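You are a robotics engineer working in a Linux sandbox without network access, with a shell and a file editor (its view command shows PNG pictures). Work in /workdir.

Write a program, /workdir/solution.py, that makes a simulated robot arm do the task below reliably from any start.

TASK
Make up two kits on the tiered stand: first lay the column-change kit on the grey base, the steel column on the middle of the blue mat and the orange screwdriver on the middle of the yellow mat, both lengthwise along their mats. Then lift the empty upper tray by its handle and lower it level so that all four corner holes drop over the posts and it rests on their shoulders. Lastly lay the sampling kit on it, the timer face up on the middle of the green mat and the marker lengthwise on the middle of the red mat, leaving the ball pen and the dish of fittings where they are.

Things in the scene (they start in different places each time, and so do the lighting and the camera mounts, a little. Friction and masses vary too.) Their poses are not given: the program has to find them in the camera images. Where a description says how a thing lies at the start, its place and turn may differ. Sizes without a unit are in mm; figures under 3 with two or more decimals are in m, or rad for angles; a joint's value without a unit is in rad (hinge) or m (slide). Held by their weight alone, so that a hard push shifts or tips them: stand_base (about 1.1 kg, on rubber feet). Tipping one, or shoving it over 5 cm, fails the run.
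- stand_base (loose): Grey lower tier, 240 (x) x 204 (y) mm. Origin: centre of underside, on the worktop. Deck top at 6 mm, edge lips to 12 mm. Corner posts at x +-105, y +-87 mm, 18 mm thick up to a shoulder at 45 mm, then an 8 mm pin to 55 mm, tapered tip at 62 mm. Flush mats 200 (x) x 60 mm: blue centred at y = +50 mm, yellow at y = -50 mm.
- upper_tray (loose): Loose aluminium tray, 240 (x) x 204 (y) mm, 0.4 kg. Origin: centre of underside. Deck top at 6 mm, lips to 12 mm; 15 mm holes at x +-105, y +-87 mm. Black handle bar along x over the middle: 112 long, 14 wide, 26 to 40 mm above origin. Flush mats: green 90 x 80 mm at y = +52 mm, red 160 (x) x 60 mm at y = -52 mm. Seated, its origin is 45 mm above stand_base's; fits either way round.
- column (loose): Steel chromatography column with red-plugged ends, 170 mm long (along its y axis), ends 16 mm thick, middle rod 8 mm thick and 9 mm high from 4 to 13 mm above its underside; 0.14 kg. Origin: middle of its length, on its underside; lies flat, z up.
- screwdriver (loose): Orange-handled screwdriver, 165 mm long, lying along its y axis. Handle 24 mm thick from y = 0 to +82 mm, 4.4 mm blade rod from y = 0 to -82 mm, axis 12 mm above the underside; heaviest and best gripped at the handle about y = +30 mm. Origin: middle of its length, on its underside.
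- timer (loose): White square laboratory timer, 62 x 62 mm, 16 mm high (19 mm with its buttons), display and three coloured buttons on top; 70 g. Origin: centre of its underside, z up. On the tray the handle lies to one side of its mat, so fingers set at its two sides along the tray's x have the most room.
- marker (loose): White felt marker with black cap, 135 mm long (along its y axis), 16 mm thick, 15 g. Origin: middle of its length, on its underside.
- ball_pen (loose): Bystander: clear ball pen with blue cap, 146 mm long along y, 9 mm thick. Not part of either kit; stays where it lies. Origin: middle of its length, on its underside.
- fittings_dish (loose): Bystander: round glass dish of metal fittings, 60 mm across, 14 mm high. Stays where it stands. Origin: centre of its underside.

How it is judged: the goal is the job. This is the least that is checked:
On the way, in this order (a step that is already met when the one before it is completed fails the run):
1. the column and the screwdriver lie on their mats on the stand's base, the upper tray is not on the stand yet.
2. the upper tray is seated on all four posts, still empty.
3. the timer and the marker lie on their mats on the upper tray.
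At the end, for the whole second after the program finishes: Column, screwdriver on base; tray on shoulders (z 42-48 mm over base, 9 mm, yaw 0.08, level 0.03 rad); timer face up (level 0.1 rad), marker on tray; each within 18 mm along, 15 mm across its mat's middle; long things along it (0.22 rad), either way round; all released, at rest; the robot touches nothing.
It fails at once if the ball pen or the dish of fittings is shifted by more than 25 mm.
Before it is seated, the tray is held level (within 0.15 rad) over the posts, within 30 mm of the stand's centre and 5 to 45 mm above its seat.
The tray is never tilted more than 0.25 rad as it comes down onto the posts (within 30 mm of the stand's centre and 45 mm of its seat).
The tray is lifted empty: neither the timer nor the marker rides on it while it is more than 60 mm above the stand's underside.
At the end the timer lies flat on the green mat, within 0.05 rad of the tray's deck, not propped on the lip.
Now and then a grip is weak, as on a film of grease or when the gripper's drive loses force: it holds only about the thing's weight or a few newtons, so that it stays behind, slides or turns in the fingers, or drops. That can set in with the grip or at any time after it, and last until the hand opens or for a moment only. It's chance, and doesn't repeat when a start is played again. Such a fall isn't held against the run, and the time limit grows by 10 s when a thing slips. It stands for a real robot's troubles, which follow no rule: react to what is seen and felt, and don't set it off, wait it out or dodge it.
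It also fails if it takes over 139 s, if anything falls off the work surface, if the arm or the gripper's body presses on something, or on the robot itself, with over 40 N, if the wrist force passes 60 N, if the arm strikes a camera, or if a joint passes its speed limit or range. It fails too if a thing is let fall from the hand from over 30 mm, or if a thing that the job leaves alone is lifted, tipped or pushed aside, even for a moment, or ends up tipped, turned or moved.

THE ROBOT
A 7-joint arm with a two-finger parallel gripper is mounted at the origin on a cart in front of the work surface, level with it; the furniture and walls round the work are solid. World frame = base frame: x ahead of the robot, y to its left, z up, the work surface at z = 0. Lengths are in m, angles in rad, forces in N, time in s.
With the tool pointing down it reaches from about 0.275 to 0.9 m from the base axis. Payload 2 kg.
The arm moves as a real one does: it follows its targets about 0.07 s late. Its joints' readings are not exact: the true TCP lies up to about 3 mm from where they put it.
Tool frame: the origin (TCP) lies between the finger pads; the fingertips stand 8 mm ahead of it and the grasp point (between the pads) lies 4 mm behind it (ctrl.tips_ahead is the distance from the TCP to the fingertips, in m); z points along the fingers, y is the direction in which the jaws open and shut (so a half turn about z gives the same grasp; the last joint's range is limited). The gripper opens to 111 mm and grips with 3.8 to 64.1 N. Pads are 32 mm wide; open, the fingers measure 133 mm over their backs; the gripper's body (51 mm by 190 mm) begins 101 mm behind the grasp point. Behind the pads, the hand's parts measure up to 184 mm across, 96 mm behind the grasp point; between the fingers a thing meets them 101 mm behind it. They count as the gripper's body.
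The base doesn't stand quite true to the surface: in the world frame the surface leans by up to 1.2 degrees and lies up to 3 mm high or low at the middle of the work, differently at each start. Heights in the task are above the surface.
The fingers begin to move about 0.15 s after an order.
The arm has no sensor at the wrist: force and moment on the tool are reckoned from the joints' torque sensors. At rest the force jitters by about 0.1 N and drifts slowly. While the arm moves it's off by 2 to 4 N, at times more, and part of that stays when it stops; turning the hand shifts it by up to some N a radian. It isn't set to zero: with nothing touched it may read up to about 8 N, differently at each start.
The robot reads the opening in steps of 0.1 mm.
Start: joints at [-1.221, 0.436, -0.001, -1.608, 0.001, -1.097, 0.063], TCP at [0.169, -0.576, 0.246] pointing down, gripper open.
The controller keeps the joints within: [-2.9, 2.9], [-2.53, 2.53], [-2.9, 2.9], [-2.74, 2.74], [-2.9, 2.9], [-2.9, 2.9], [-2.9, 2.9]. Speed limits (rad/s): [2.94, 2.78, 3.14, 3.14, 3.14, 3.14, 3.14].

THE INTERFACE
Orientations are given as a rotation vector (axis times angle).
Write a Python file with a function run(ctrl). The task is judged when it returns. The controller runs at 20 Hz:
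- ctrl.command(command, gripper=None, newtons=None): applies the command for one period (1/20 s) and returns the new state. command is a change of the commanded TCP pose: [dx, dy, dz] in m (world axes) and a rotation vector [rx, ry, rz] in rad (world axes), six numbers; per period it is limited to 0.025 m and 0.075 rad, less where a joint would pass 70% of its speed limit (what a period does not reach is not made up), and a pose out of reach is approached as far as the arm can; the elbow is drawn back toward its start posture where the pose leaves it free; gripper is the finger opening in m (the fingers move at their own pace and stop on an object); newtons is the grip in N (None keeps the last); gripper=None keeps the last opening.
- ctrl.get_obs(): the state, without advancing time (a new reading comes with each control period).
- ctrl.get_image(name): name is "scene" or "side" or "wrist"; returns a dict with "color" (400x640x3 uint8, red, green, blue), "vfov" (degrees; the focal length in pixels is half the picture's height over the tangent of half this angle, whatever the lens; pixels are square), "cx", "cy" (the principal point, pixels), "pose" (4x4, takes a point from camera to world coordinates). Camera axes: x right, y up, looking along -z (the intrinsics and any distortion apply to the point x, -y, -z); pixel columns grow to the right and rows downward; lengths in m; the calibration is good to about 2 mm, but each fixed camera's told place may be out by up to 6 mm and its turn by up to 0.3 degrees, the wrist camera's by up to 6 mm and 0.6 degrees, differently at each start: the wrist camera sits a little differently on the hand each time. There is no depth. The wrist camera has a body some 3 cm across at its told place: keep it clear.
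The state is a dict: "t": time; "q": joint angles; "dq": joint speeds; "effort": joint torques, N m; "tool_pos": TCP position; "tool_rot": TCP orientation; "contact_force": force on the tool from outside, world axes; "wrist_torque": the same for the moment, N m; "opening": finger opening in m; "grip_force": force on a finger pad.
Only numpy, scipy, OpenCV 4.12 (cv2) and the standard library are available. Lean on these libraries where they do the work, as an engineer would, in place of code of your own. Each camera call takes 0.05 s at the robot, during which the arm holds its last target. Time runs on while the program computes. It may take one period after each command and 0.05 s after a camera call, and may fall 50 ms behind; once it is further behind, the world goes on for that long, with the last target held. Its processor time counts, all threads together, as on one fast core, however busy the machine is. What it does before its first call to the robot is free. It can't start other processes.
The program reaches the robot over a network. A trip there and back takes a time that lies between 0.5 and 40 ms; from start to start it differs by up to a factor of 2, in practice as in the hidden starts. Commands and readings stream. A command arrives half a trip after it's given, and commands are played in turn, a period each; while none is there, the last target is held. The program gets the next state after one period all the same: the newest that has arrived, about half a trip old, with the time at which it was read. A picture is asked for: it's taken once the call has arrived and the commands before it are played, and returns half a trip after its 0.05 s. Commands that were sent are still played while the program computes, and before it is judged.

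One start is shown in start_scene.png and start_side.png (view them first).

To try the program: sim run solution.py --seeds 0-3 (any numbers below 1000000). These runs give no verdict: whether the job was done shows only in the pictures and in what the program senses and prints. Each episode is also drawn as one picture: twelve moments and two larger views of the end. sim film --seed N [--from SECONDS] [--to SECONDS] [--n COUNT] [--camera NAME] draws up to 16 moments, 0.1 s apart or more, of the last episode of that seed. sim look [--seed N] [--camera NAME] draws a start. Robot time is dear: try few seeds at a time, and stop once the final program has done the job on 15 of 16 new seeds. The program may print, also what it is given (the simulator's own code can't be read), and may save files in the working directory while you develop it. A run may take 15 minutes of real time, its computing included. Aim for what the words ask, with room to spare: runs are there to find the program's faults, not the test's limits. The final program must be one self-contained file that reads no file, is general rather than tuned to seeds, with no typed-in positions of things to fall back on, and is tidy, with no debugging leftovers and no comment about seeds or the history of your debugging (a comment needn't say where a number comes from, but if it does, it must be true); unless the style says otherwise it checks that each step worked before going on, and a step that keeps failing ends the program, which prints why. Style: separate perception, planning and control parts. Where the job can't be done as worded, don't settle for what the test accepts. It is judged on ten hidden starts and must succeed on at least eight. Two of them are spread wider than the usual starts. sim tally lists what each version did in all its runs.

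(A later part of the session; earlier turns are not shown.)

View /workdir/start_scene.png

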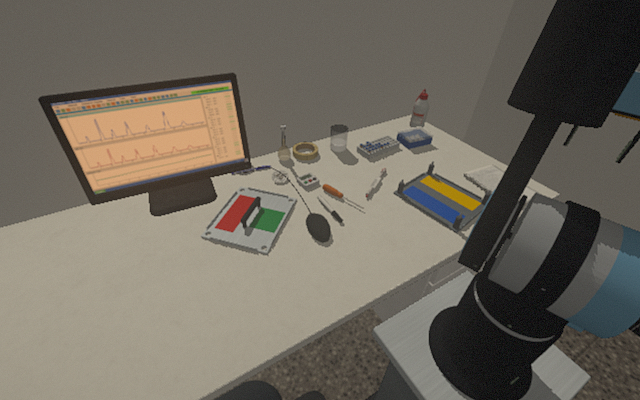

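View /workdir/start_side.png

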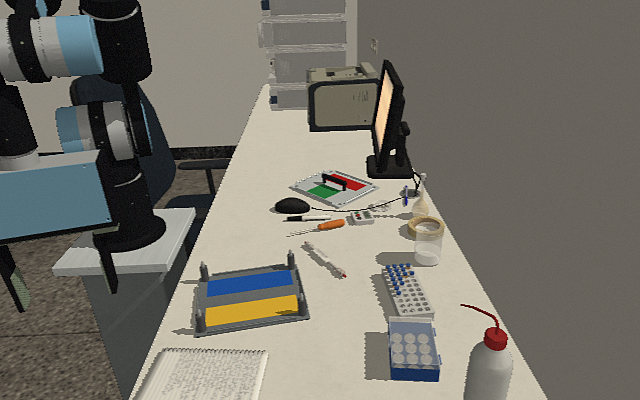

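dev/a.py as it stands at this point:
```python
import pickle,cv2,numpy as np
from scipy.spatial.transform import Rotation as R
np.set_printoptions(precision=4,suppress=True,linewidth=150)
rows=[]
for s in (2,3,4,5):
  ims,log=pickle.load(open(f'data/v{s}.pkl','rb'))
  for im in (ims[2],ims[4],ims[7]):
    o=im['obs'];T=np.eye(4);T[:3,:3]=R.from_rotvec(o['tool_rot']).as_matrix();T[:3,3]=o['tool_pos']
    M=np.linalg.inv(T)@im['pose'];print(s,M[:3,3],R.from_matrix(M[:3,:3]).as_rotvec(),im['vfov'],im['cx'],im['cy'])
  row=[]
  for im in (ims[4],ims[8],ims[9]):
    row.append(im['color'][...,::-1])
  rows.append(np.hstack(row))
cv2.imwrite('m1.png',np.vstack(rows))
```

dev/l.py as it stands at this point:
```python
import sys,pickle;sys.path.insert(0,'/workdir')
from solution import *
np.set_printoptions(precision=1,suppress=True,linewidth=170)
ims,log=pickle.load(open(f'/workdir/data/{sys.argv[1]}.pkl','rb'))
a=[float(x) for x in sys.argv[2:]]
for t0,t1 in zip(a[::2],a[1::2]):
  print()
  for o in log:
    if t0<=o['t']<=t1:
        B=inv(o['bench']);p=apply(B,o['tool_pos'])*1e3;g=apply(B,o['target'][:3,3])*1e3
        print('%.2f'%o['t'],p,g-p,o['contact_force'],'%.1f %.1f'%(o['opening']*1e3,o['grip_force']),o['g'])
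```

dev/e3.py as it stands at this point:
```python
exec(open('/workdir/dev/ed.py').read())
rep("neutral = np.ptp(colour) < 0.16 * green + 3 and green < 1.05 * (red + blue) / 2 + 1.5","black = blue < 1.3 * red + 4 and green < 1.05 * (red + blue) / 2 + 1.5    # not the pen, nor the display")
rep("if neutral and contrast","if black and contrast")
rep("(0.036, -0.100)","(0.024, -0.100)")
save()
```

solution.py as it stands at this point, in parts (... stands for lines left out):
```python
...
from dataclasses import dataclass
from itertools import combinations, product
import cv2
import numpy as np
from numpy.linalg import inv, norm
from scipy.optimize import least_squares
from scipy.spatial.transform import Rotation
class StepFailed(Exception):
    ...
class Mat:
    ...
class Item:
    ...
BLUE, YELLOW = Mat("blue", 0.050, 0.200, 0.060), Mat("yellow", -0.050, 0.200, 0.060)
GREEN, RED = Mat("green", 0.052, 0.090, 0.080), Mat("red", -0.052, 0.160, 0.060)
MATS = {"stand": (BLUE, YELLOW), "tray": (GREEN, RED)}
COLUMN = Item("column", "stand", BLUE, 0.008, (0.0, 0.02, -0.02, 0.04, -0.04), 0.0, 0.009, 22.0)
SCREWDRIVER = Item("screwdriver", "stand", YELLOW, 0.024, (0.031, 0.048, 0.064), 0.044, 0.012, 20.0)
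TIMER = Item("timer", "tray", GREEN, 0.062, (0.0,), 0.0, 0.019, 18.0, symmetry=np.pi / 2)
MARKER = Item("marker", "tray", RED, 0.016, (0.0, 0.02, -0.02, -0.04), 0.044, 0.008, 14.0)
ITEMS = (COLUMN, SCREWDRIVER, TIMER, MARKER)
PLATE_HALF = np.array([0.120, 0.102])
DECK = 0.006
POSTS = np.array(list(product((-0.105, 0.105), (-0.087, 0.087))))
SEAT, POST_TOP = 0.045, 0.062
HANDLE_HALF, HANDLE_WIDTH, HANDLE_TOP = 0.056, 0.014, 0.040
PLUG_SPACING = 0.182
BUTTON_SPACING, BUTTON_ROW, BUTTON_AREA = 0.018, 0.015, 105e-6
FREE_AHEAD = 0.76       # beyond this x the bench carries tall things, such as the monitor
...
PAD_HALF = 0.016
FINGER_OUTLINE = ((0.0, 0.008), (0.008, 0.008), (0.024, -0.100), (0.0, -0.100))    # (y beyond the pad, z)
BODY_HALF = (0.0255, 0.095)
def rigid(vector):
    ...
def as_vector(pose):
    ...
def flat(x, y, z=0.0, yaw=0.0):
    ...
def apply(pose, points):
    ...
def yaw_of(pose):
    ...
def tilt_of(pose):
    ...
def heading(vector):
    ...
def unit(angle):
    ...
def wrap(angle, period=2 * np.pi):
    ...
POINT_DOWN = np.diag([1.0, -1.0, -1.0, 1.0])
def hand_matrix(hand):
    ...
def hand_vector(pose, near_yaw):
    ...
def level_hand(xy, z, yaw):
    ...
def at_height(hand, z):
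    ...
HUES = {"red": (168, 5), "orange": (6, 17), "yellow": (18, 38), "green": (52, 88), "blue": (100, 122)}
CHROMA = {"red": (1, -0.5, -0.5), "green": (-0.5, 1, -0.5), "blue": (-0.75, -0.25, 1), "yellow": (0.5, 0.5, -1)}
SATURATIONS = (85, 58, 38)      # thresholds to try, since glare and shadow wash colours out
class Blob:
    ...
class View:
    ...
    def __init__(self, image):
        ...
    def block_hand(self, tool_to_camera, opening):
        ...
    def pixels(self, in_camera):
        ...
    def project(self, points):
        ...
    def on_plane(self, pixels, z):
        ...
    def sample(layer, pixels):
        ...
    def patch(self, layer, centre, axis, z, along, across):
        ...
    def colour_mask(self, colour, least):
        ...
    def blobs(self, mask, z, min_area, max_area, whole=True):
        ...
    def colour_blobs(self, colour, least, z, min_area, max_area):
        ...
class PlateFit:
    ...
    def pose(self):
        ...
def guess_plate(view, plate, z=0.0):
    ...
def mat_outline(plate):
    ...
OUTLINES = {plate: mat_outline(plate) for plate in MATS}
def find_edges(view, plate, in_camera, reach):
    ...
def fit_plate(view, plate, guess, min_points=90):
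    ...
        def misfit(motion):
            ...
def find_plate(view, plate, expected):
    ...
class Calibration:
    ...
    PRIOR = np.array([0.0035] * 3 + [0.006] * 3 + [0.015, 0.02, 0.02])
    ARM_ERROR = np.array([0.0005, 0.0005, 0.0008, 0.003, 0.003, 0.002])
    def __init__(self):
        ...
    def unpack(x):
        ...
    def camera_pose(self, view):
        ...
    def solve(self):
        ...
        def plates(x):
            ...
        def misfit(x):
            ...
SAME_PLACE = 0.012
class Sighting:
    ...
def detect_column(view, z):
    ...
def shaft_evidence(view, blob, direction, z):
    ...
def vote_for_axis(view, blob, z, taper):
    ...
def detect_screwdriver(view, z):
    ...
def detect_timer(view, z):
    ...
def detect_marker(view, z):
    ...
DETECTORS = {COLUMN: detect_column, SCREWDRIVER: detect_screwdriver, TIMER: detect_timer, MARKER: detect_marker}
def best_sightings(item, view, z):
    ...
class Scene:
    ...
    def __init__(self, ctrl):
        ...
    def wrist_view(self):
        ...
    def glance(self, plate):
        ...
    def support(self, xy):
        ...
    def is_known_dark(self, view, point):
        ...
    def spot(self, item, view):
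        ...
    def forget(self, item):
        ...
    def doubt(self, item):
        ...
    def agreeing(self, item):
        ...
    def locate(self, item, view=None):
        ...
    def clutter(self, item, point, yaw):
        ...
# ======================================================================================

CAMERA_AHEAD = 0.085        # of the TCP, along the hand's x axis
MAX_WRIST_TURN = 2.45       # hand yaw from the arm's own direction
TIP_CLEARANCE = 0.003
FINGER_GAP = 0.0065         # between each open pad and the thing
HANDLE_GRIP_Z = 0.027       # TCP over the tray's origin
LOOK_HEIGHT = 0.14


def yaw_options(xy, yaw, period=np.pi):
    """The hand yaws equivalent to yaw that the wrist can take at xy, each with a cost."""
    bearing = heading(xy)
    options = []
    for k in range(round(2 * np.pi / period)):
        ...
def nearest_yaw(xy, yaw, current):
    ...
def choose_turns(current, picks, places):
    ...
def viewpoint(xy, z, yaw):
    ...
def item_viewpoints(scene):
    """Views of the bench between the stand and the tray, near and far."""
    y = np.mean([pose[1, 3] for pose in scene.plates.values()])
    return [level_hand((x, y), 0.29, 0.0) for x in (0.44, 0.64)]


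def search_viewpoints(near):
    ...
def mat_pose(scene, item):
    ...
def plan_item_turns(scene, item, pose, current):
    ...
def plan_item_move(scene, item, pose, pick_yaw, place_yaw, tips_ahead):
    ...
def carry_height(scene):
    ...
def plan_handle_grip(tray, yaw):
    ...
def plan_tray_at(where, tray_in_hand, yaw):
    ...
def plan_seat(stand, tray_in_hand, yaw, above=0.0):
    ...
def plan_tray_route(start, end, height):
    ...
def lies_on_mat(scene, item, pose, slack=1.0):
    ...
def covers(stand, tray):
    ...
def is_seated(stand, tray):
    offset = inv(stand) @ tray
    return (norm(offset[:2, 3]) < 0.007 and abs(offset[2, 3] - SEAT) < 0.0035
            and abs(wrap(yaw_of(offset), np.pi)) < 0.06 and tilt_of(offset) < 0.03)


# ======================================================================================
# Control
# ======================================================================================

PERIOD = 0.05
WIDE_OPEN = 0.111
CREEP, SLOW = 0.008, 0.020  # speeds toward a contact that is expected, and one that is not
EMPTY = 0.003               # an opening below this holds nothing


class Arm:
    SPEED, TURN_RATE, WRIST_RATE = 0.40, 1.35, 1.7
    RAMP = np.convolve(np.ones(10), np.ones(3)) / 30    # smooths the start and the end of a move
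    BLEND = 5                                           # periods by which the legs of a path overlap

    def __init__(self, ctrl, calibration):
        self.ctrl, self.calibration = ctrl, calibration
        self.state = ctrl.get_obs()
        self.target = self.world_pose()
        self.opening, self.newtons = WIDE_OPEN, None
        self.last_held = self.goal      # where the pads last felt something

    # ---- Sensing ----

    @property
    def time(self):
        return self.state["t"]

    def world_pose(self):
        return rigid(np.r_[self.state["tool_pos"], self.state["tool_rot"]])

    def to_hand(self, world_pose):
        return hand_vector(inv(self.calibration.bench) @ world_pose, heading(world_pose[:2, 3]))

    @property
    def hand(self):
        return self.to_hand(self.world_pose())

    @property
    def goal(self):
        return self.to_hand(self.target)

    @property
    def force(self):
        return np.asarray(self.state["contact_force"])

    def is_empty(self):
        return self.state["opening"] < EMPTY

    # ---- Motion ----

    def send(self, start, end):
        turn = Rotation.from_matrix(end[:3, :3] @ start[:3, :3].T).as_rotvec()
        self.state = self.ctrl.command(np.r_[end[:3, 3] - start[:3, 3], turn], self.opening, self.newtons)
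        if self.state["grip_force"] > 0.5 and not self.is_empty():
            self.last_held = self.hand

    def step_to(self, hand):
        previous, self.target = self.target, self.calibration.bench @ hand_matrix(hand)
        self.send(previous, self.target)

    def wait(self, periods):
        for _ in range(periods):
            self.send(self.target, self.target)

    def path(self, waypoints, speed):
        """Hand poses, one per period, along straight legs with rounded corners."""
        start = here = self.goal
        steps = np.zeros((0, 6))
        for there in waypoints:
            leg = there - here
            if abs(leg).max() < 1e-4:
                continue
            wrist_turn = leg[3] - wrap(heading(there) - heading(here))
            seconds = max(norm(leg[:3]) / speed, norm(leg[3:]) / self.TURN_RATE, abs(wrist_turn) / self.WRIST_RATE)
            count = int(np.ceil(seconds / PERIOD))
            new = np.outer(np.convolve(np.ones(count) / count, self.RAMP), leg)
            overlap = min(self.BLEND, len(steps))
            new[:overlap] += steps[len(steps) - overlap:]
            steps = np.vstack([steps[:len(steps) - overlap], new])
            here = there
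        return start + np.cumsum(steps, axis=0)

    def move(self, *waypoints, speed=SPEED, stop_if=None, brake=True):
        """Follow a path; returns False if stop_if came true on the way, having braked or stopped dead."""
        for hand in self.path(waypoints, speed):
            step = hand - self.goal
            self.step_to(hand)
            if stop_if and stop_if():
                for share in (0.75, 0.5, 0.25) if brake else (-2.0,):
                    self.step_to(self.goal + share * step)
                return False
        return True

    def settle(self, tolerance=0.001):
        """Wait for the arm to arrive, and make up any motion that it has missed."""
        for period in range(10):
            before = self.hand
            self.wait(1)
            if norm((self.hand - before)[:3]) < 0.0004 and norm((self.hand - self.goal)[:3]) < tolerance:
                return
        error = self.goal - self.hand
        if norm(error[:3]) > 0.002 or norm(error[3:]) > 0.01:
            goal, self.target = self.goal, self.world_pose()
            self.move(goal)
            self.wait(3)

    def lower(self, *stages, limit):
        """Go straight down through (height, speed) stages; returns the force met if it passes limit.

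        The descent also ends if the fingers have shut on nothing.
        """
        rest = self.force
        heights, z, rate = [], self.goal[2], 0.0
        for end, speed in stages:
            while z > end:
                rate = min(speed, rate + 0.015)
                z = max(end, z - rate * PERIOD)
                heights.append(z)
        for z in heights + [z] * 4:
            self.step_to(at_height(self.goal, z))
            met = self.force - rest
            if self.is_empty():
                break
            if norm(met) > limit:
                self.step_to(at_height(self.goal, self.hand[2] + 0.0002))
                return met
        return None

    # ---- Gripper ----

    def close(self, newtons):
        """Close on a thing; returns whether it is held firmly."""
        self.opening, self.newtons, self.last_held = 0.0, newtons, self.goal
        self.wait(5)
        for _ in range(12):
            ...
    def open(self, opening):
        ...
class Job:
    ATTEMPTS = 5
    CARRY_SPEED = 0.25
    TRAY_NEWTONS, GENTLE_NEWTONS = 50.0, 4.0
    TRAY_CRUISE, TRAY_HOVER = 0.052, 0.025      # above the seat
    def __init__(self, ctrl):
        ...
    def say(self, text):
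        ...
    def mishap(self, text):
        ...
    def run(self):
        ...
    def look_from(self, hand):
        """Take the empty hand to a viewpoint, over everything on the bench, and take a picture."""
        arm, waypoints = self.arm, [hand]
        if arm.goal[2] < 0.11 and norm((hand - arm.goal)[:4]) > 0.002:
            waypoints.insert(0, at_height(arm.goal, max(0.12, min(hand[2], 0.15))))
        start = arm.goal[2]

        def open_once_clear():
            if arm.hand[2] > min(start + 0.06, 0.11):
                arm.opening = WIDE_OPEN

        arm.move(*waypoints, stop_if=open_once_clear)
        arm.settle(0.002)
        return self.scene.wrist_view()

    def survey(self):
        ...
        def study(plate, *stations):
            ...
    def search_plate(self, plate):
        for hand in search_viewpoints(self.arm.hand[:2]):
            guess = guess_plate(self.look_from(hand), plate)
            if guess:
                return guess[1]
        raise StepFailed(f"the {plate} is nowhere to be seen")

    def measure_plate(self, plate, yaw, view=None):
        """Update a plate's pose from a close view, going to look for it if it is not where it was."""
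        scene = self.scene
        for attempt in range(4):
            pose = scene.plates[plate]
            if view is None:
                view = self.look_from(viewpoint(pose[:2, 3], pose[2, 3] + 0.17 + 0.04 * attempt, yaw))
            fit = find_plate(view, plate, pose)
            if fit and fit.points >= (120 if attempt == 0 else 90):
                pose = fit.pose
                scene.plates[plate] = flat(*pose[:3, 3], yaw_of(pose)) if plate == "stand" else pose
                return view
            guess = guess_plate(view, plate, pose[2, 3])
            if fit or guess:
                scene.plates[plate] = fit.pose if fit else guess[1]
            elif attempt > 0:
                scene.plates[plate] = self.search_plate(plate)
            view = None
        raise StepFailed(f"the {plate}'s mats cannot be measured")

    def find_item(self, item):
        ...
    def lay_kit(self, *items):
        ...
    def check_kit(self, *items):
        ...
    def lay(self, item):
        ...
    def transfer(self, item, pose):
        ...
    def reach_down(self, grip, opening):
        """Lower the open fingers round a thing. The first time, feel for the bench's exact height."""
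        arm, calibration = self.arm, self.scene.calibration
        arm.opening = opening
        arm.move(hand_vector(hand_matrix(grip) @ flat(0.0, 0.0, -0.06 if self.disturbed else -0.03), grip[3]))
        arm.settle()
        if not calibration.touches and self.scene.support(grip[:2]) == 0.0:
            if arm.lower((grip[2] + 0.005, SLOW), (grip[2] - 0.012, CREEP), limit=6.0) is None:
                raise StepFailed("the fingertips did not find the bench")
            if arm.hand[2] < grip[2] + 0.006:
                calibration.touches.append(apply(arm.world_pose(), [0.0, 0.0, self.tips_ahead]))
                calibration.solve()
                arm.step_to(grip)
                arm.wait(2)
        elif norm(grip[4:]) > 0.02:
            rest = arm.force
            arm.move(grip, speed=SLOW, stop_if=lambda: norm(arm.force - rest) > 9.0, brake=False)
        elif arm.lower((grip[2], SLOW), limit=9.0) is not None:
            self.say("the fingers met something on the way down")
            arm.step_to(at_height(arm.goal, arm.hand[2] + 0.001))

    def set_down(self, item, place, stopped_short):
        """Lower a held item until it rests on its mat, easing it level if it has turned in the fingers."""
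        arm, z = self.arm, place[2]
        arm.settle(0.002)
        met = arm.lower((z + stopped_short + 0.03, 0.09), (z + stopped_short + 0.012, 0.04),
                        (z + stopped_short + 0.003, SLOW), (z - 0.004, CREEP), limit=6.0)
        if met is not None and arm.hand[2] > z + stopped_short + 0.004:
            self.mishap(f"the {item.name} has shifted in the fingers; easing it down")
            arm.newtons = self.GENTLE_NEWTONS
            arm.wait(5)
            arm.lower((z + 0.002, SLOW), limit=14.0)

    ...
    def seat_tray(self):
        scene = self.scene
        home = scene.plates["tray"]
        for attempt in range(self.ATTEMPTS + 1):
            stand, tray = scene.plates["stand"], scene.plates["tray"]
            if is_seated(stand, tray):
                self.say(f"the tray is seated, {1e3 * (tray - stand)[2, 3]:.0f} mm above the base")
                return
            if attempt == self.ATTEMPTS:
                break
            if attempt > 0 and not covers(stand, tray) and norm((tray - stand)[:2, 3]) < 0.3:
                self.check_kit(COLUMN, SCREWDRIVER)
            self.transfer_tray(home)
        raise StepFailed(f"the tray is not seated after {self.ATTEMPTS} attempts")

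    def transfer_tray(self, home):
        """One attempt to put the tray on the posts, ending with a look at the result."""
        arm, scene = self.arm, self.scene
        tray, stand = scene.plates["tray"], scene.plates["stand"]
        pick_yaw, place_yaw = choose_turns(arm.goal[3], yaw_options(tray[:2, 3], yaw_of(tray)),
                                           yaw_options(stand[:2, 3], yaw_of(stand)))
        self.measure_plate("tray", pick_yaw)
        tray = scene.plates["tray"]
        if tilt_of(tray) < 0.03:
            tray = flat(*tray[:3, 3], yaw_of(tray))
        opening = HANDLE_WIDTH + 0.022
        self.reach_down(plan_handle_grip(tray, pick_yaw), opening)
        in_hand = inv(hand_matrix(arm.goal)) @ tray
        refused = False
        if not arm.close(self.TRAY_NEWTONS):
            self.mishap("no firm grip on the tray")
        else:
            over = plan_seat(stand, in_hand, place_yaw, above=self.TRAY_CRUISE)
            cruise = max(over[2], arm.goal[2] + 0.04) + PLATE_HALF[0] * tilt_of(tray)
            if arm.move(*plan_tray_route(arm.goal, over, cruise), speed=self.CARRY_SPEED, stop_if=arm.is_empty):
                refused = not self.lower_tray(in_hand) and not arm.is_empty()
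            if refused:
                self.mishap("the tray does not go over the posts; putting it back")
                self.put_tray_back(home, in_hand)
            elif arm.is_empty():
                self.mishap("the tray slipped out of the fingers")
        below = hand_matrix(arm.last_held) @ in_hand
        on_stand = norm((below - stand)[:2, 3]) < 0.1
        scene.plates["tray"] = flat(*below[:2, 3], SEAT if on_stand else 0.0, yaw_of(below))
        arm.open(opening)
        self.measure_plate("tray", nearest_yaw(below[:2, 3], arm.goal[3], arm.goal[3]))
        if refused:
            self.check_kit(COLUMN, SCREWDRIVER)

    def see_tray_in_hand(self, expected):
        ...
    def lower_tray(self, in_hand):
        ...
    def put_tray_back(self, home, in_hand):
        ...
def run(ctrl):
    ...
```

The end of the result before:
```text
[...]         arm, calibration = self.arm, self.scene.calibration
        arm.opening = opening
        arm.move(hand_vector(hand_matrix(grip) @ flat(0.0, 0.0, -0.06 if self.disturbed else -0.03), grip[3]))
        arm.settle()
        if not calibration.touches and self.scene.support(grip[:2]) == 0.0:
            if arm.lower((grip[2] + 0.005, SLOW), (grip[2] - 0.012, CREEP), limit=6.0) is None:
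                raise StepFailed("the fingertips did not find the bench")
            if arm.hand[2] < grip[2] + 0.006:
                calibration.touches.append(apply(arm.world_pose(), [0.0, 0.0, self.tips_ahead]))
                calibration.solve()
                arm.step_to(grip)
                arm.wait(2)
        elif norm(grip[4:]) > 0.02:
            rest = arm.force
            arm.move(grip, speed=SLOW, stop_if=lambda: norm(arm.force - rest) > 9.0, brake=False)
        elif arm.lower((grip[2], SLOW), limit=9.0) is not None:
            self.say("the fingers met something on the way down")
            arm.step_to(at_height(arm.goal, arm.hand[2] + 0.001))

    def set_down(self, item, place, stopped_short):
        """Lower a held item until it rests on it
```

```bash
cd /workdir; cat > dev/e5.py <<'E'
exec(open('/workdir/dev/ed.py').read())
block('    def move(self','    def settle','''    def move(self, *waypoints, speed=SPEED, stop_if=None):
        """Follow a path; returns False, having braked, if stop_if came true on the way."""
        for hand in self.path(waypoints, speed):
            step = hand - self.goal
            self.step_to(hand)
            if stop_if and stop_if():
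                for share in (0.75, 0.5, 0.25):
                    self.step_to(self.goal + share * step)
                return False
        return True

    def move_and_open(self, *waypoints):
        """Follow a path with the empty hand, opening it wide once it has risen clear."""
        clear = min(self.goal[2] + 0.06, CLEAR_HEIGHT)
        for hand in self.path(waypoints, self.SPEED):
            if self.hand[2] > clear:
                self.opening = WIDE_OPEN
            self.step_to(hand)

    def advance(self, there, limit):
        """Go slowly along a slanting line, and stop where the force passes limit."""
        rest = self.force
        for hand in self.path([there], SLOW):
            self.step_to(hand)
            if norm(self.force - rest) > limit:
                self.step_to(self.hand)
                return

''')
rep("for period in range(10)","for _ in range(10)")
rep("LOOK_HEIGHT = 0.14\n","LOOK_HEIGHT = 0.14          # TCP over a thing for a close look\nCLEAR_HEIGHT = 0.11         # TCP height at which the empty fingers clear the loaded stand\n")
block('        if arm.goal[2] < 0.11 and','        arm.settle(0.002)','''        if arm.goal[2] < CLEAR_HEIGHT:
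            waypoints.insert(0, at_height(arm.goal, min(hand[2], CLEAR_HEIGHT + 0.04)))
        arm.move_and_open(*waypoints)
''')
rep('''            rest = arm.force
            arm.move(grip, speed=SLOW, stop_if=lambda: norm(arm.force - rest) > 9.0, brake=False)
''','''            arm.advance(grip, limit=9.0)
''')
rep("def measure_plate(self, plate, yaw, view=None):","def measure_plate(self, plate, yaw):")
rep('''            if view is None:
                view = self.look_from(viewpoint(pose''','''            view = self.look_from(viewpoint(pose''')
rep("            view = None\n","")
rep('''Update a plate's pose from a close view, going to look for it if it is not where it was.''','''Update a plate's pose from a close view, searching if it is not where it was; returns the view.''')
rep("(z - 0.004, CREEP), limit=6.0)","(z - 0.004, CREEP), limit=7.0)")
rep(" and norm((tray - stand)[:2, 3]) < 0.3:",":")
rep('''        if refused:
            self.check_kit(COLUMN, SCREWDRIVER)
''','')
rep("        refused = False\n","")
rep('''            if arm.move(*plan_tray_route(arm.goal, over, cruise), speed=self.CARRY_SPEED, stop_if=arm.is_empty):
                refused = not self.lower_tray(in_hand) and not arm.is_empty()
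            if refused:
                self.mishap("the tray does not go over the posts; putting it back")
                self.put_tray_back(home, in_hand)
            elif arm.is_empty():
                self.mishap("the tray slipped out of the fingers")
''','''            carried = arm.move(*plan_tray_route(arm.goal, over, cruise), speed=self.CARRY_SPEED, stop_if=arm.is_empty)
            seated = carried and self.lower_tray(in_hand)
            if arm.is_empty():
                self.mishap("the tray slipped out of the fingers")
            elif not seated:
                self.mishap("the tray does not go over the posts; putting it back")
                self.put_tray_back(home, in_hand)
''')
save()
E
python3 dev/e5.py; awk 'length>120{print FNR": "length}' solution.py; sed -n '/def set_down/,$p' solution.py; sim run solution.py --seeds 100-107
```

```text
    def set_down(self, item, place, stopped_short):
        """Lower a held item until it rests on its mat, easing it level if it has turned in the fingers."""
        arm, z = self.arm, place[2]
        arm.settle(0.002)
        met = arm.lower((z + stopped_short + 0.03, 0.09), (z + stopped_short + 0.012, 0.04),
                        (z + stopped_short + 0.003, SLOW), (z - 0.004, CREEP), limit=7.0)
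        if met is not None and arm.hand[2] > z + stopped_short + 0.004:
            self.mishap(f"the {item.name} has shifted in the fingers; easing it down")
            arm.newtons = self.GENTLE_NEWTONS
            arm.wait(5)
            arm.lower((z + 0.002, SLOW), limit=14.0)

    # ---- The tray ----

    def seat_tray(self):
        scene = self.scene
        home = scene.plates["tray"]
        for attempt in range(self.ATTEMPTS + 1):
            stand, tray = scene.plates["stand"], scene.plates["tray"]
            if is_seated(stand, tray):
                self.say(f"the tray is seated, {1e3 * (tray - stand)[2, 3]:.0f} mm above the base")
                return
            if attempt == self.ATTEMPTS:
                break
            if attempt > 0 and not covers(stand, tray):
                self.check_kit(COLUMN, SCREWDRIVER)
            self.transfer_tray(home)
        raise StepFailed(f"the tray is not seated after {self.ATTEMPTS} attempts")

    def transfer_tray(self, home):
        """One attempt to put the tray on the posts, ending with a look at the result."""
        arm, scene = self.arm, self.scene
        tray, stand = scene.plates["tray"], scene.plates["stand"]
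        pick_yaw, place_yaw = choose_turns(arm.goal[3], yaw_options(tray[:2, 3], yaw_of(tray)),
                                           yaw_options(stand[:2, 3], yaw_of(stand)))
        self.measure_plate("tray", pick_yaw)
        tray = scene.plates["tray"]
        if tilt_of(tray) < 0.03:
            tray = flat(*tray[:3, 3], yaw_of(tray))
        opening = HANDLE_WIDTH + 0.022
        self.reach_down(plan_handle_grip(tray, pick_yaw), opening)
        in_hand = inv(hand_matrix(arm.goal)) @ tray
        if not arm.close(self.TRAY_NEWTONS):
            self.mishap("no firm grip on the tray")
        else:
            over = plan_seat(stand, in_hand, place_yaw, above=self.TRAY_CRUISE)
            cruise = max(over[2], arm.goal[2] + 0.04) + PLATE_HALF[0] * tilt_of(tray)
            carried = arm.move(*plan_tray_route(arm.goal, over, cruise), speed=self.CARRY_SPEED, stop_if=arm.is_empty)
            seated = carried and self.lower_tray(in_hand)
            if arm.is_empty():
                self.mishap("the tray slipped out of the fingers")
            elif not seated:
                self.mishap("the tray does not go over the posts; putting it back")
                self.put_tray_back(home, in_hand)
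        below = hand_matrix(arm.last_held) @ in_hand
        on_stand = norm((below - stand)[:2, 3]) < 0.1
        scene.plates["tray"] = flat(*below[:2, 3], SEAT if on_stand else 0.0, yaw_of(below))
        arm.open(opening)
        self.measure_plate("tray", nearest_yaw(below[:2, 3], arm.goal[3], arm.goal[3]))

    def see_tray_in_hand(self, expected):
        """The tray's pose in the hand, allowing for its having slid or turned; None if not seen."""
        self.arm.settle(0.0007)
        view = self.scene.wrist_view()
        hand = hand_matrix(self.arm.hand)
        for pitch, slide in product((0.0, 0.2, -0.2), (0.0, 0.015, -0.015)):
            fit = fit_plate(view, "tray", hand @ rigid([slide, 0, 0, 0, pitch, 0]) @ expected, min_points=60)
            if fit:
                return inv(hand) @ fit.pose
        return None

    def lower_tray(self, in_hand):
        """Line the holes up with the posts and lower the tray; returns whether it came down on its seat."""
        arm, stand = self.arm, self.scene.plates["stand"]
        nudge = np.zeros(6)
        for attempt in range(3):
            for _ in range(4):
                in_hand = None if arm.is_empty() else self.see_tray_in_hand(in_hand)
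                if in_hand is None:
                    return False
                hover = plan_seat(stand, in_hand, arm.goal[3], above=self.TRAY_HOVER) + nudge
                if norm((hover - arm.goal) * [1, 1, 0.3, 0.13, 0.04, 0.04]) < 0.001:
                    break
                arm.move(at_height(hover, max(hover[2], arm.goal[2])), hover, speed=0.1)
            seat = hover[2] - self.TRAY_HOVER
            met = arm.lower((seat + 0.003, 0.012), (seat - 0.004, CREEP), limit=10.0)
            if arm.is_empty() or arm.hand[2] < seat + 0.003:
                return not arm.is_empty()
            self.mishap("the tray caught on the posts")
            if norm(met[:2]) > 0.5 * abs(met[2]):
                nudge[:2] += 0.0025 * met[:2] / norm(met[:2])
            arm.move(hover, speed=0.1)
        return False

    def put_tray_back(self, home, in_hand):
        arm = self.arm
        down = plan_tray_at(home, in_hand, arm.goal[3])
        down[3] = nearest_yaw(down[:2], down[3], arm.goal[3])
        cruise = down[2] + SEAT + self.TRAY_CRUISE
        route = *plan_tray_route(arm.goal, down, cruise), at_height(down, down[2] + 0.035)
        if arm.move(*route, speed=self.CARRY_SPEED, stop_if=arm.is_empty):
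            arm.lower((down[2] - 0.004, SLOW), limit=8.0)


def run(ctrl):
    job = Job(ctrl)
    try:
        job.run()
    except StepFailed as reason:
        job.say(f"stopping: {reason}")
seed 100: ran (80.3 s, 0.12 s of it while the program computed)
  peaks (forces smoothed over 0.04 s; joint_speed as a share of its limit): {'wrist_N': 16.75, 'joint_speed': 0.54}
  printed:
      11.2 s  surveyed the bench
      24.9 s  the column lies on its mat, 1 mm from the middle
      37.8 s  the screwdriver lies on its mat, 0 mm from the middle
      54.6 s  the tray is seated, 44 mm above the base
      66.3 s  the timer lies on its mat, 1 mm from the middle
      78.1 s  the marker lies on its mat, 1 mm from the middle
      78.9 s  both kits are made up
seed 101: ran (81.17 s, 0.16 s of it while the program computed)
  peaks (forces smoothed over 0.04 s; joint_speed as a share of its limit): {'wrist_N': 21.11, 'joint_speed': 0.53}
  printed:
      11.2 s  surveyed the bench
      25.3 s  the column lies on its mat, 1 mm from the middle
      36.4 s  the screwdriver lies on its mat, 1 mm from the middle
      54.2 s  the tray is seated, 44 mm above the base
      66.6 s  the timer lies on its mat, 2 mm from the middle
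      78.5 s  the marker lies on its mat, 0 mm from the middle
      79.7 s  both kits are made up
seed 102: ran (79.46 s, 0.17 s of it while the program computed)
  peaks (forces smoothed over 0.04 s; joint_speed as a share of its limit): {'wrist_N': 25.58, 'joint_speed': 0.52}
  printed:
      11.0 s  surveyed the bench
      23.9 s  the column lies on its mat, 1 mm from the middle
      36.8 s  the screwdriver lies on its mat, 0 mm from the middle
      53.7 s  the tray is seated, 44 mm above the base
      65.6 s  the timer lies on its mat, 0 mm from the middle
      77.2 s  the marker lies on its mat, 1 mm from the middle
      78.1 s  both kits are made up
seed 103: ran (78.7 s, 0.08 s of it while the program computed)
  peaks (forces smoothed over 0.04 s; joint_speed as a share of its limit): {'wrist_N': 20.36, 'joint_speed': 0.51}
  printed:
      11.0 s  surveyed the bench
      24.4 s  the column lies on its mat, 1 mm from the middle
      36.0 s  the screwdriver lies on its mat, 1 mm from the middle
      52.3 s  the tray is seated, 44 mm above the base
      64.4 s  the timer lies on its mat, 1 mm from the middle
      76.1 s  the marker lies on its mat, 1 mm from the middle
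      77.3 s  both kits are made up
seed 104: ran (82.85 s, 0.2 s of it while the program computed)
  peaks (forces smoothed over 0.04 s; joint_speed as a share of its limit): {'wrist_N': 13.97, 'joint_speed': 0.57}
  printed:
      11.0 s  surveyed the bench
      24.9 s  the column lies on its mat, 0 mm from the middle
      37.4 s  the screwdriver lies on its mat, 1 mm from the middle
      55.7 s  the tray is seated, 44 mm above the base
      67.5 s  the timer lies on its mat, 0 mm from the middle
      80.6 s  the marker lies on its mat, 0 mm from the middle
      81.5 s  both kits are made up
seed 105: ran (80.36 s, 0.23 s of it while the program computed)
  peaks (forces smoothed over 0.04 s; joint_speed as a share of its limit): {'wrist_N': 21.34, 'joint_speed': 0.52}
  printed:
      10.9 s  surveyed the bench
      25.2 s  the column lies on its mat, 1 mm from the middle
      37.2 s  the screwdriver lies on its mat, 1 mm from the middle
      53.9 s  the tray is seated, 44 mm above the base
      66.3 s  the timer lies on its mat, 2 mm from the middle
      78.1 s  the marker lies on its mat, 2 mm from the middle
      79.0 s  both kits are made up
seed 106: ran (79.11 s, 0.21 s of it while the program computed)
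  peaks (forces smoothed over 0.04 s; joint_speed as a share of its limit): {'wrist_N': 40.04, 'joint_speed': 0.42}
  printed:
      10.9 s  surveyed the bench
      23.9 s  the column lies on its mat, 1 mm from the middle
      35.2 s  the screwdriver lies on its mat, 1 mm from the middle
      52.9 s  the tray is seated, 44 mm above the base
      64.9 s  the timer lies on its mat, 3 mm from the middle
      76.8 s  the marker lies on its mat, 1 mm from the middle
      77.7 s  both kits are made up
seed 107: ran (87.6 s, 0.18 s of it while the program computed)
  peaks (forces smoothed over 0.04 s; joint_speed as a share of its limit): {'wrist_N': 14.35, 'joint_speed': 0.46}
  printed:
      11.3 s  surveyed the bench
      25.5 s  the column lies on its mat, 1 mm from the middle
      43.3 s  the screwdriver lies on its mat, 1 mm from the middle
      61.0 s  the tray is seated, 44 mm above the base
      73.6 s  the timer lies on its mat, 1 mm from the middle
      85.3 s  the marker lies on its mat, 1 mm from the middle
      86.2 s  both kits are made up
seed 100 drawn, picture: /workdir/pics/film_25_100.png
seed 101 drawn, picture: /workdir/pics/film_25_101.png
seed 102 drawn, picture: /workdir/pics/film_25_102.png
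seed 103 drawn, picture: /workdir/pics/film_25_103.png
seed 104 drawn, picture: /workdir/pics/film_25_104.png
seed 105 drawn, picture: /workdir/pics/film_25_105.png
seed 106 drawn, picture: /workdir/pics/film_25_106.png
seed 107 drawn, picture: /workdir/pics/film_25_107.png
8 run
```

```bash
cd /workdir; sim film --seed 107 --from 25 --to 44 --n 16 --camera wrist; sim run dev/rec.py --seeds 106
```

```text
picture: /workdir/pics/part_0_107.png
seed 106: ran (79.11 s, 0.21 s of it while the program computed)
  peaks (forces smoothed over 0.04 s; joint_speed as a share of its limit): {'wrist_N': 40.02, 'joint_speed': 0.42}
  printed:
          cal 4 [-2.7  0.1 -0.2 -3.8  6.2  2.3] [ -3.5   9.6 -10. ]
      10.9 s  surveyed the bench
          pick [ 621.6 -150.8   11. ] yaw -0.23 -> -0.00 grip -0 clutter 0.21 2 2
          met 17.5 [-1.8  2.2 16.4] left 5.9
          cal 4 [-2.7 -0.7  2.7 -3.8  6.2  2.3] [-6.5  9.7 -9.7]
          met 22.2 [-2.   1.6  9.1] left 3.4
      23.9 s  the column lies on its mat, 1 mm from the middle
          pick [532.6 -55.5  11. ] yaw -0.18 -> -0.00 grip 31 clutter 0.00 4 4
          met 33.5 [ 0.4  0.6 13.8] left 3.3
      35.2 s  the screwdriver lies on its mat, 1 mm from the middle
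          off column [-0.4  0.9  0. ] -0.003
          off screwdriver [-0.9  0.9  0. ] 0.002
          inhand [ 0.3  0.   1.   4.1 -6.3 -3.1]
          inhand [ 0.   0.  -0.   0.1 -0.4  0.2]
          met 51.2 [-1.6  3.2 18.6] left 3.0
          seat [-0.1  0.6 44.3] 0.002 0.006
      52.9 s  the tray is seated, 44 mm above the base
          pick [704.9  67.6  11. ] yaw -0.75 -> -1.57 grip 0 clutter 0.29 2 2
          met 63.2 [-2.4  3.8 16.2] left 1.0
      64.9 s  the timer lies on its mat, 3 mm from the middle
          pick [608.4  -9.2  11. ] yaw -0.08 -> -0.00 grip -0 clutter 0.00 2 2
          met 75.1 [ 0.2  1.7 10.9] left 2.6
      76.8 s  the marker lies on its mat, 1 mm from the middle
          off timer [-0.4  0.1 -0. ] 0.006
          off marker [-1.4  1.3 -0. ] 0.003
          seat [ 3.1 -0.1 44.3] -0.004 0.01
      77.7 s  both kits are made up
    rec r68921
seed 106 drawn, picture: /workdir/pics/film_26_106.png
1 run
```

View /workdir/pics/part_0_107.png

```bash
cd /workdir; python3 - <<'E'
import pickle,numpy as np
ims,log=pickle.load(open('data/r68921.pkl','rb'))
F=np.array([o['contact_force'] for o in log]);m=np.linalg.norm(F-np.median(F,0),axis=1)
print([(round(log[i]['t'],2),round(m[i])) for i in np.where(m>12)[0]])
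E
python3 dev/l.py r68921 62.8 63.8
```

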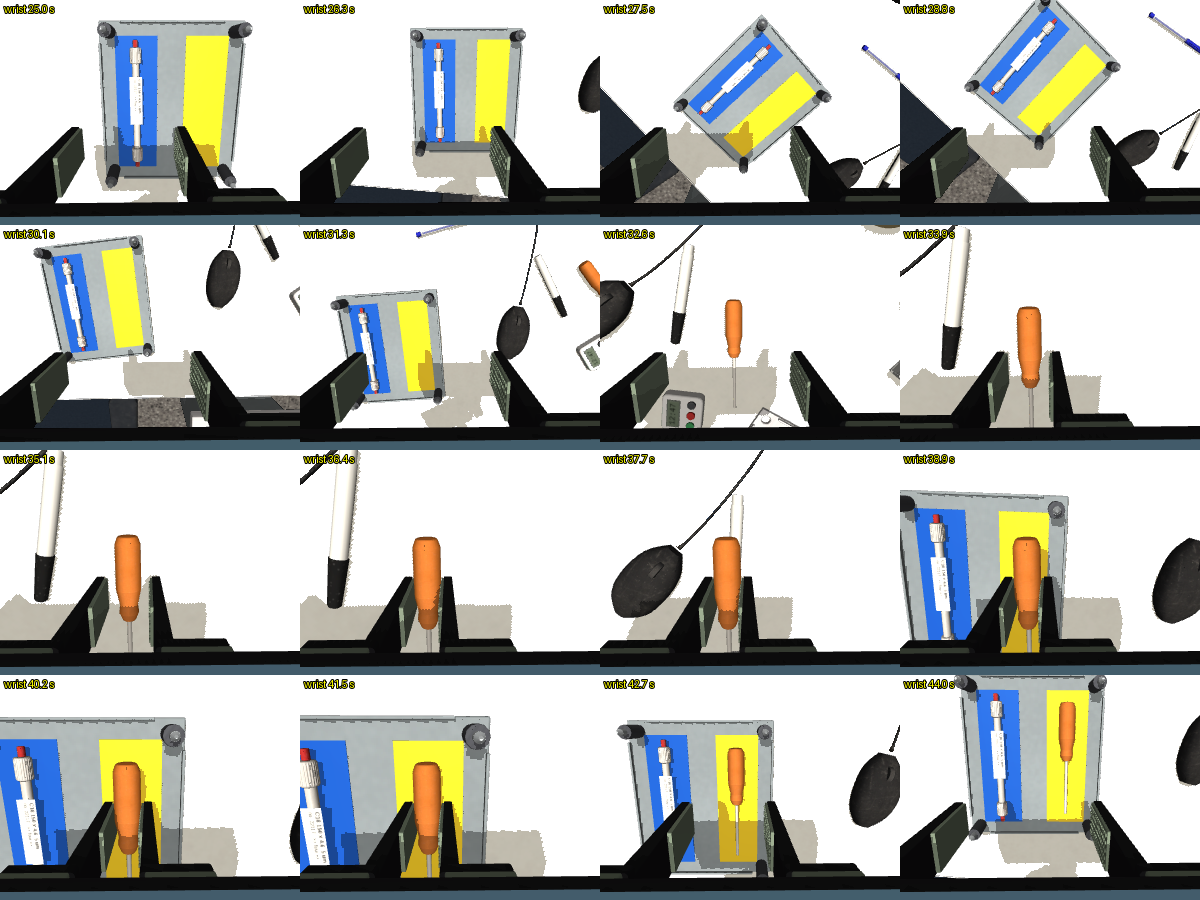

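```text
[(17.48, 17), (17.52, 18), (33.49, 13), (33.54, 16), (51.18, 15), (51.23, 17), (51.28, 20), (51.33, 21), (51.38, 24), (63.15, 17), (63.2, 21), (63.25, 26), (63.3, 29), (63.35, 32), (63.4, 27), (63.45, 43), (63.5, 41), (63.55, 38), (63.6, 29), (75.07, 17), (75.12, 18), (75.17, 18), (75.22, 18)]

62.80 [ 483.1 -231.2   61.5] [0.6 0.2 0.9] [ 0.8 -0.1  0.4] 62.0 18.0 0.0
62.85 [ 483.1 -231.2   61.2] [0.6 0.2 0.9] [ 0.8 -0.2  0.9] 62.0 18.0 0.0
62.90 [ 483.2 -231.2   60.8] [0.5 0.2 0.8] [ 0.8 -0.   0.9] 62.0 18.0 0.0
62.95 [ 483.1 -231.2   60.4] [0.6 0.2 0.8] [1.  0.1 0.9] 62.0 18.0 0.0
63.00 [ 483.1 -231.1   59.9] [0.6 0.2 0.9] [0.9 0.3 1. ] 62.0 18.0 0.0
63.05 [ 483.1 -231.1   59.5] [0.6 0.2 0.9] [1.  0.6 0.9] 62.0 18.0 0.0
63.10 [ 483.1 -231.1   59.1] [0.6 0.2 1. ] [0.9 0.4 1.8] 62.0 18.0 0.0
63.15 [ 483.1 -231.1   58.9] [0.6 0.2 0.7] [-0.1  2.8 16. ] 62.0 18.1 0.0
63.20 [ 483.1 -231.1   58.8] [0.6 0.2 0.2] [-1.6  3.7 20.4] 62.0 18.5 0.0
63.25 [ 483.1 -231.2   58.8] [0.6 0.2 0.3] [-2.8  4.6 25.2] 62.0 19.2 0.075
63.30 [ 483.2 -231.2   58.8] [0.6 0.3 0.3] [-2.7  4.7 28.4] 62.0 20.3 0.075
63.35 [ 483.2 -231.3   58.7] [0.5 0.3 0.3] [-3.2  5.  31.4] 62.0 20.8 0.075
63.40 [ 483.1 -231.7   58.7] [0.6 0.8 0.4] [-5.6  1.4 27. ] 66.6 12.5 0.075
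63.45 [ 481.8 -232.    58.7] [1.9 1.  0.4] [-12.7   2.9  42.2] 72.0 20.5 0.075
63.50 [ 480.8 -232.    58.8] [2.9 1.  0.3] [-12.    5.3  39.4] 73.8 19.0 0.075
63.55 [ 480.5 -231.9   58.8] [3.2 1.  0.9] [-11.3   4.2  36.4] 74.5 17.6 0.075
63.60 [ 480.4 -231.9   58.9] [3.3 1.  2.6] [-10.    2.6  27.6] 74.8 13.3 0.075
63.65 [ 480.6 -231.9   59.2] [3.1 0.9 5.9] [-1.3  0.   1.4] 74.9 0.5 0.075
63.70 [ 481.4 -231.5   60.4] [ 2.3  0.5 10.2] [ 1.9 -0.1 -0.2] 74.9 0.0 0.075
63.75 [ 481.  -230.9   63.7] [ 2.7 -0.1 14.2] [ 1.  -0.2 -0.6] 75.0 0.0 0.075
63.80 [ 480.5 -230.3   69.5] [ 3.2 -0.6 16.8] [ 0.2 -0.8 -1. ] 75.0 0.0 0.075
```

```bash
cd /workdir; cat > dev/e6.py <<'E'
exec(open('/workdir/dev/ed.py').read())
rep("for x in (0.44, 0.64)]","for x in (0.43, 0.54, 0.65)]")
rep("Views of the bench between the stand and the tray, near and far.","Overlapping views of the bench between the stand and the tray, from near to far.")
rep("        for attempt in range(3):\n            for _ in range(4):","        for _ in range(3):\n            for _ in range(4):")
rep('''    # ---- Gripper ----
''','''    def ease_off(self, free):
        """Back up from a contact until the force is near free, its value when nothing was touched."""
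        for _ in range(14):
            if (self.force - free)[2] < 6.0:
                return
            self.step_to(at_height(self.goal, self.goal[2] + 0.0002))

    # ---- Gripper ----
''')
rep('''        arm.settle(0.002)
        met = arm.lower((z + stopped''','''        arm.settle(0.002)
        free = arm.force
        met = arm.lower((z + stopped''')
rep('''            arm.lower((z + 0.002, SLOW), limit=14.0)
''','''            arm.lower((z + 0.002, SLOW), limit=14.0)
        arm.ease_off(free)
''')
rep('''            met = arm.lower((seat + 0.003, 0.012), (seat - 0.004, CREEP), limit=10.0)
            if arm.is_empty() or arm.hand[2] < seat + 0.003:
                return not arm.is_empty()
''','''            free = arm.force
            met = arm.lower((seat + 0.003, 0.012), (seat - 0.004, CREEP), limit=10.0)
            if arm.is_empty() or arm.hand[2] < seat + 0.003:
                arm.ease_off(free)
                return not arm.is_empty()
''')
rep('''            arm.lower((down[2] - 0.004, SLOW), limit=8.0)
''','''            free = arm.force
            arm.lower((down[2] - 0.004, SLOW), limit=8.0)
            arm.ease_off(free)
''')
rep('''        arm.settle()
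        if not calibration.touches''','''        arm.settle()
        free = arm.force
        if not calibration.touches''')
rep('''            self.say("the fingers met something on the way down")
            arm.step_to(at_height(arm.goal, arm.hand[2] + 0.001))
''','''            self.say("the fingers met something on the way down")
        arm.ease_off(free)
''')
rep("arm.lower((grip[2] + 0.005, SLOW), (grip[2] - 0.012, CREEP)","arm.lower((grip[2] + 0.007, SLOW), (grip[2] - 0.012, CREEP)")
rep('''                arm.step_to(grip)
                arm.wait(2)''','''                arm.step_to(grip)
                arm.wait(4)''')
save()
E
python3 dev/e6.py; sim run solution.py --seeds 200-207 | grep -v drawn
```

```text
seed 200: ran (84.82 s, 0.17 s of it while the program computed)
  peaks (forces smoothed over 0.04 s; joint_speed as a share of its limit): {'wrist_N': 17.9, 'joint_speed': 0.49}
  printed:
      12.2 s  surveyed the bench
      26.7 s  the column lies on its mat, 1 mm from the middle
      39.8 s  the screwdriver lies on its mat, 0 mm from the middle
      58.0 s  the tray is seated, 44 mm above the base
      70.4 s  the timer lies on its mat, 2 mm from the middle
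      82.5 s  the marker lies on its mat, 6 mm from the middle
      83.4 s  both kits are made up
seed 201: ran (82.97 s, 0.17 s of it while the program computed)
  peaks (forces smoothed over 0.04 s; joint_speed as a share of its limit): {'wrist_N': 27.32, 'joint_speed': 0.54}
  printed:
      12.1 s  surveyed the bench
      26.1 s  the column lies on its mat, 1 mm from the middle
      39.3 s  the screwdriver lies on its mat, 1 mm from the middle
      56.5 s  the tray is seated, 44 mm above the base
      68.6 s  the timer lies on its mat, 1 mm from the middle
      80.6 s  the marker lies on its mat, 1 mm from the middle
      81.5 s  both kits are made up
seed 202: ran (83.5 s, 0.17 s of it while the program computed)
  peaks (forces smoothed over 0.04 s; joint_speed as a share of its limit): {'wrist_N': 17.58, 'joint_speed': 0.51}
  printed:
      11.9 s  surveyed the bench
      26.0 s  the column lies on its mat, 0 mm from the middle
      38.9 s  the screwdriver lies on its mat, 0 mm from the middle
      56.4 s  the tray is seated, 43 mm above the base
      68.1 s  the timer lies on its mat, 0 mm from the middle
      81.2 s  the marker lies on its mat, 0 mm from the middle
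      82.1 s  both kits are made up
seed 203: ran (80.33 s, 0.18 s of it while the program computed)
  peaks (forces smoothed over 0.04 s; joint_speed as a share of its limit): {'wrist_N': 21.18, 'joint_speed': 0.54}
  printed:
      11.9 s  surveyed the bench
      24.7 s  the column lies on its mat, 1 mm from the middle
      36.8 s  the screwdriver lies on its mat, 2 mm from the middle
      53.3 s  the tray is seated, 44 mm above the base
      65.2 s  the timer lies on its mat, 2 mm from the middle
      78.0 s  the marker lies on its mat, 1 mm from the middle
      79.0 s  both kits are made up
seed 204: ran (88.64 s, 0.37 s of it while the program computed)
  peaks (forces smoothed over 0.04 s; joint_speed as a share of its limit): {'wrist_N': 16.91, 'joint_speed': 0.54}
  printed:
      12.0 s  surveyed the bench
      25.5 s  the column lies on its mat, 1 mm from the middle
      37.0 s  the screwdriver lies on its mat, 0 mm from the middle
      53.8 s  the tray is seated, 44 mm above the base
      66.4 s  the timer lies on its mat, 1 mm from the middle
      72.8 s  the marker slipped out of the fingers
      86.3 s  the marker lies on its mat, 1 mm from the middle
      87.2 s  both kits are made up
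seed 205: ran (84.95 s, 0.32 s of it while the program computed)
  peaks (forces smoothed over 0.04 s; joint_speed as a share of its limit): {'wrist_N': 19.7, 'joint_speed': 0.47}
  printed:
      12.1 s  surveyed the bench
      27.6 s  the column lies on its mat, 0 mm from the middle
      40.0 s  the screwdriver lies on its mat, 0 mm from the middle
      57.2 s  the tray is seated, 44 mm above the base
      69.2 s  the timer lies on its mat, 1 mm from the middle
      82.6 s  the marker lies on its mat, 1 mm from the middle
      83.5 s  both kits are made up
seed 206: ran (99.37 s, 0.21 s of it while the program computed)
  peaks (forces smoothed over 0.04 s; joint_speed as a share of its limit): {'wrist_N': 15.88, 'joint_speed': 0.57}
  printed:
      12.3 s  surveyed the bench
      26.8 s  the column lies on its mat, 1 mm from the middle
      39.5 s  the screwdriver lies on its mat, 1 mm from the middle
      47.3 s  the tray slipped out of the fingers
      69.4 s  the tray is seated, 44 mm above the base
      83.5 s  the timer lies on its mat, 1 mm from the middle
      97.0 s  the marker lies on its mat, 1 mm from the middle
      97.9 s  both kits are made up
seed 207: ran (84.75 s, 0.07 s of it while the program computed)
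  peaks (forces smoothed over 0.04 s; joint_speed as a share of its limit): {'wrist_N': 15.64, 'joint_speed': 0.53}
  printed:
      12.3 s  surveyed the bench
      25.8 s  the column lies on its mat, 0 mm from the middle
      38.6 s  the screwdriver lies on its mat, 1 mm from the middle
      56.1 s  the tray is seated, 44 mm above the base
      68.7 s  the timer lies on its mat, 2 mm from the middle
      82.5 s  the marker lies on its mat, 1 mm from the middle
      83.4 s  both kits are made up
8 run
```

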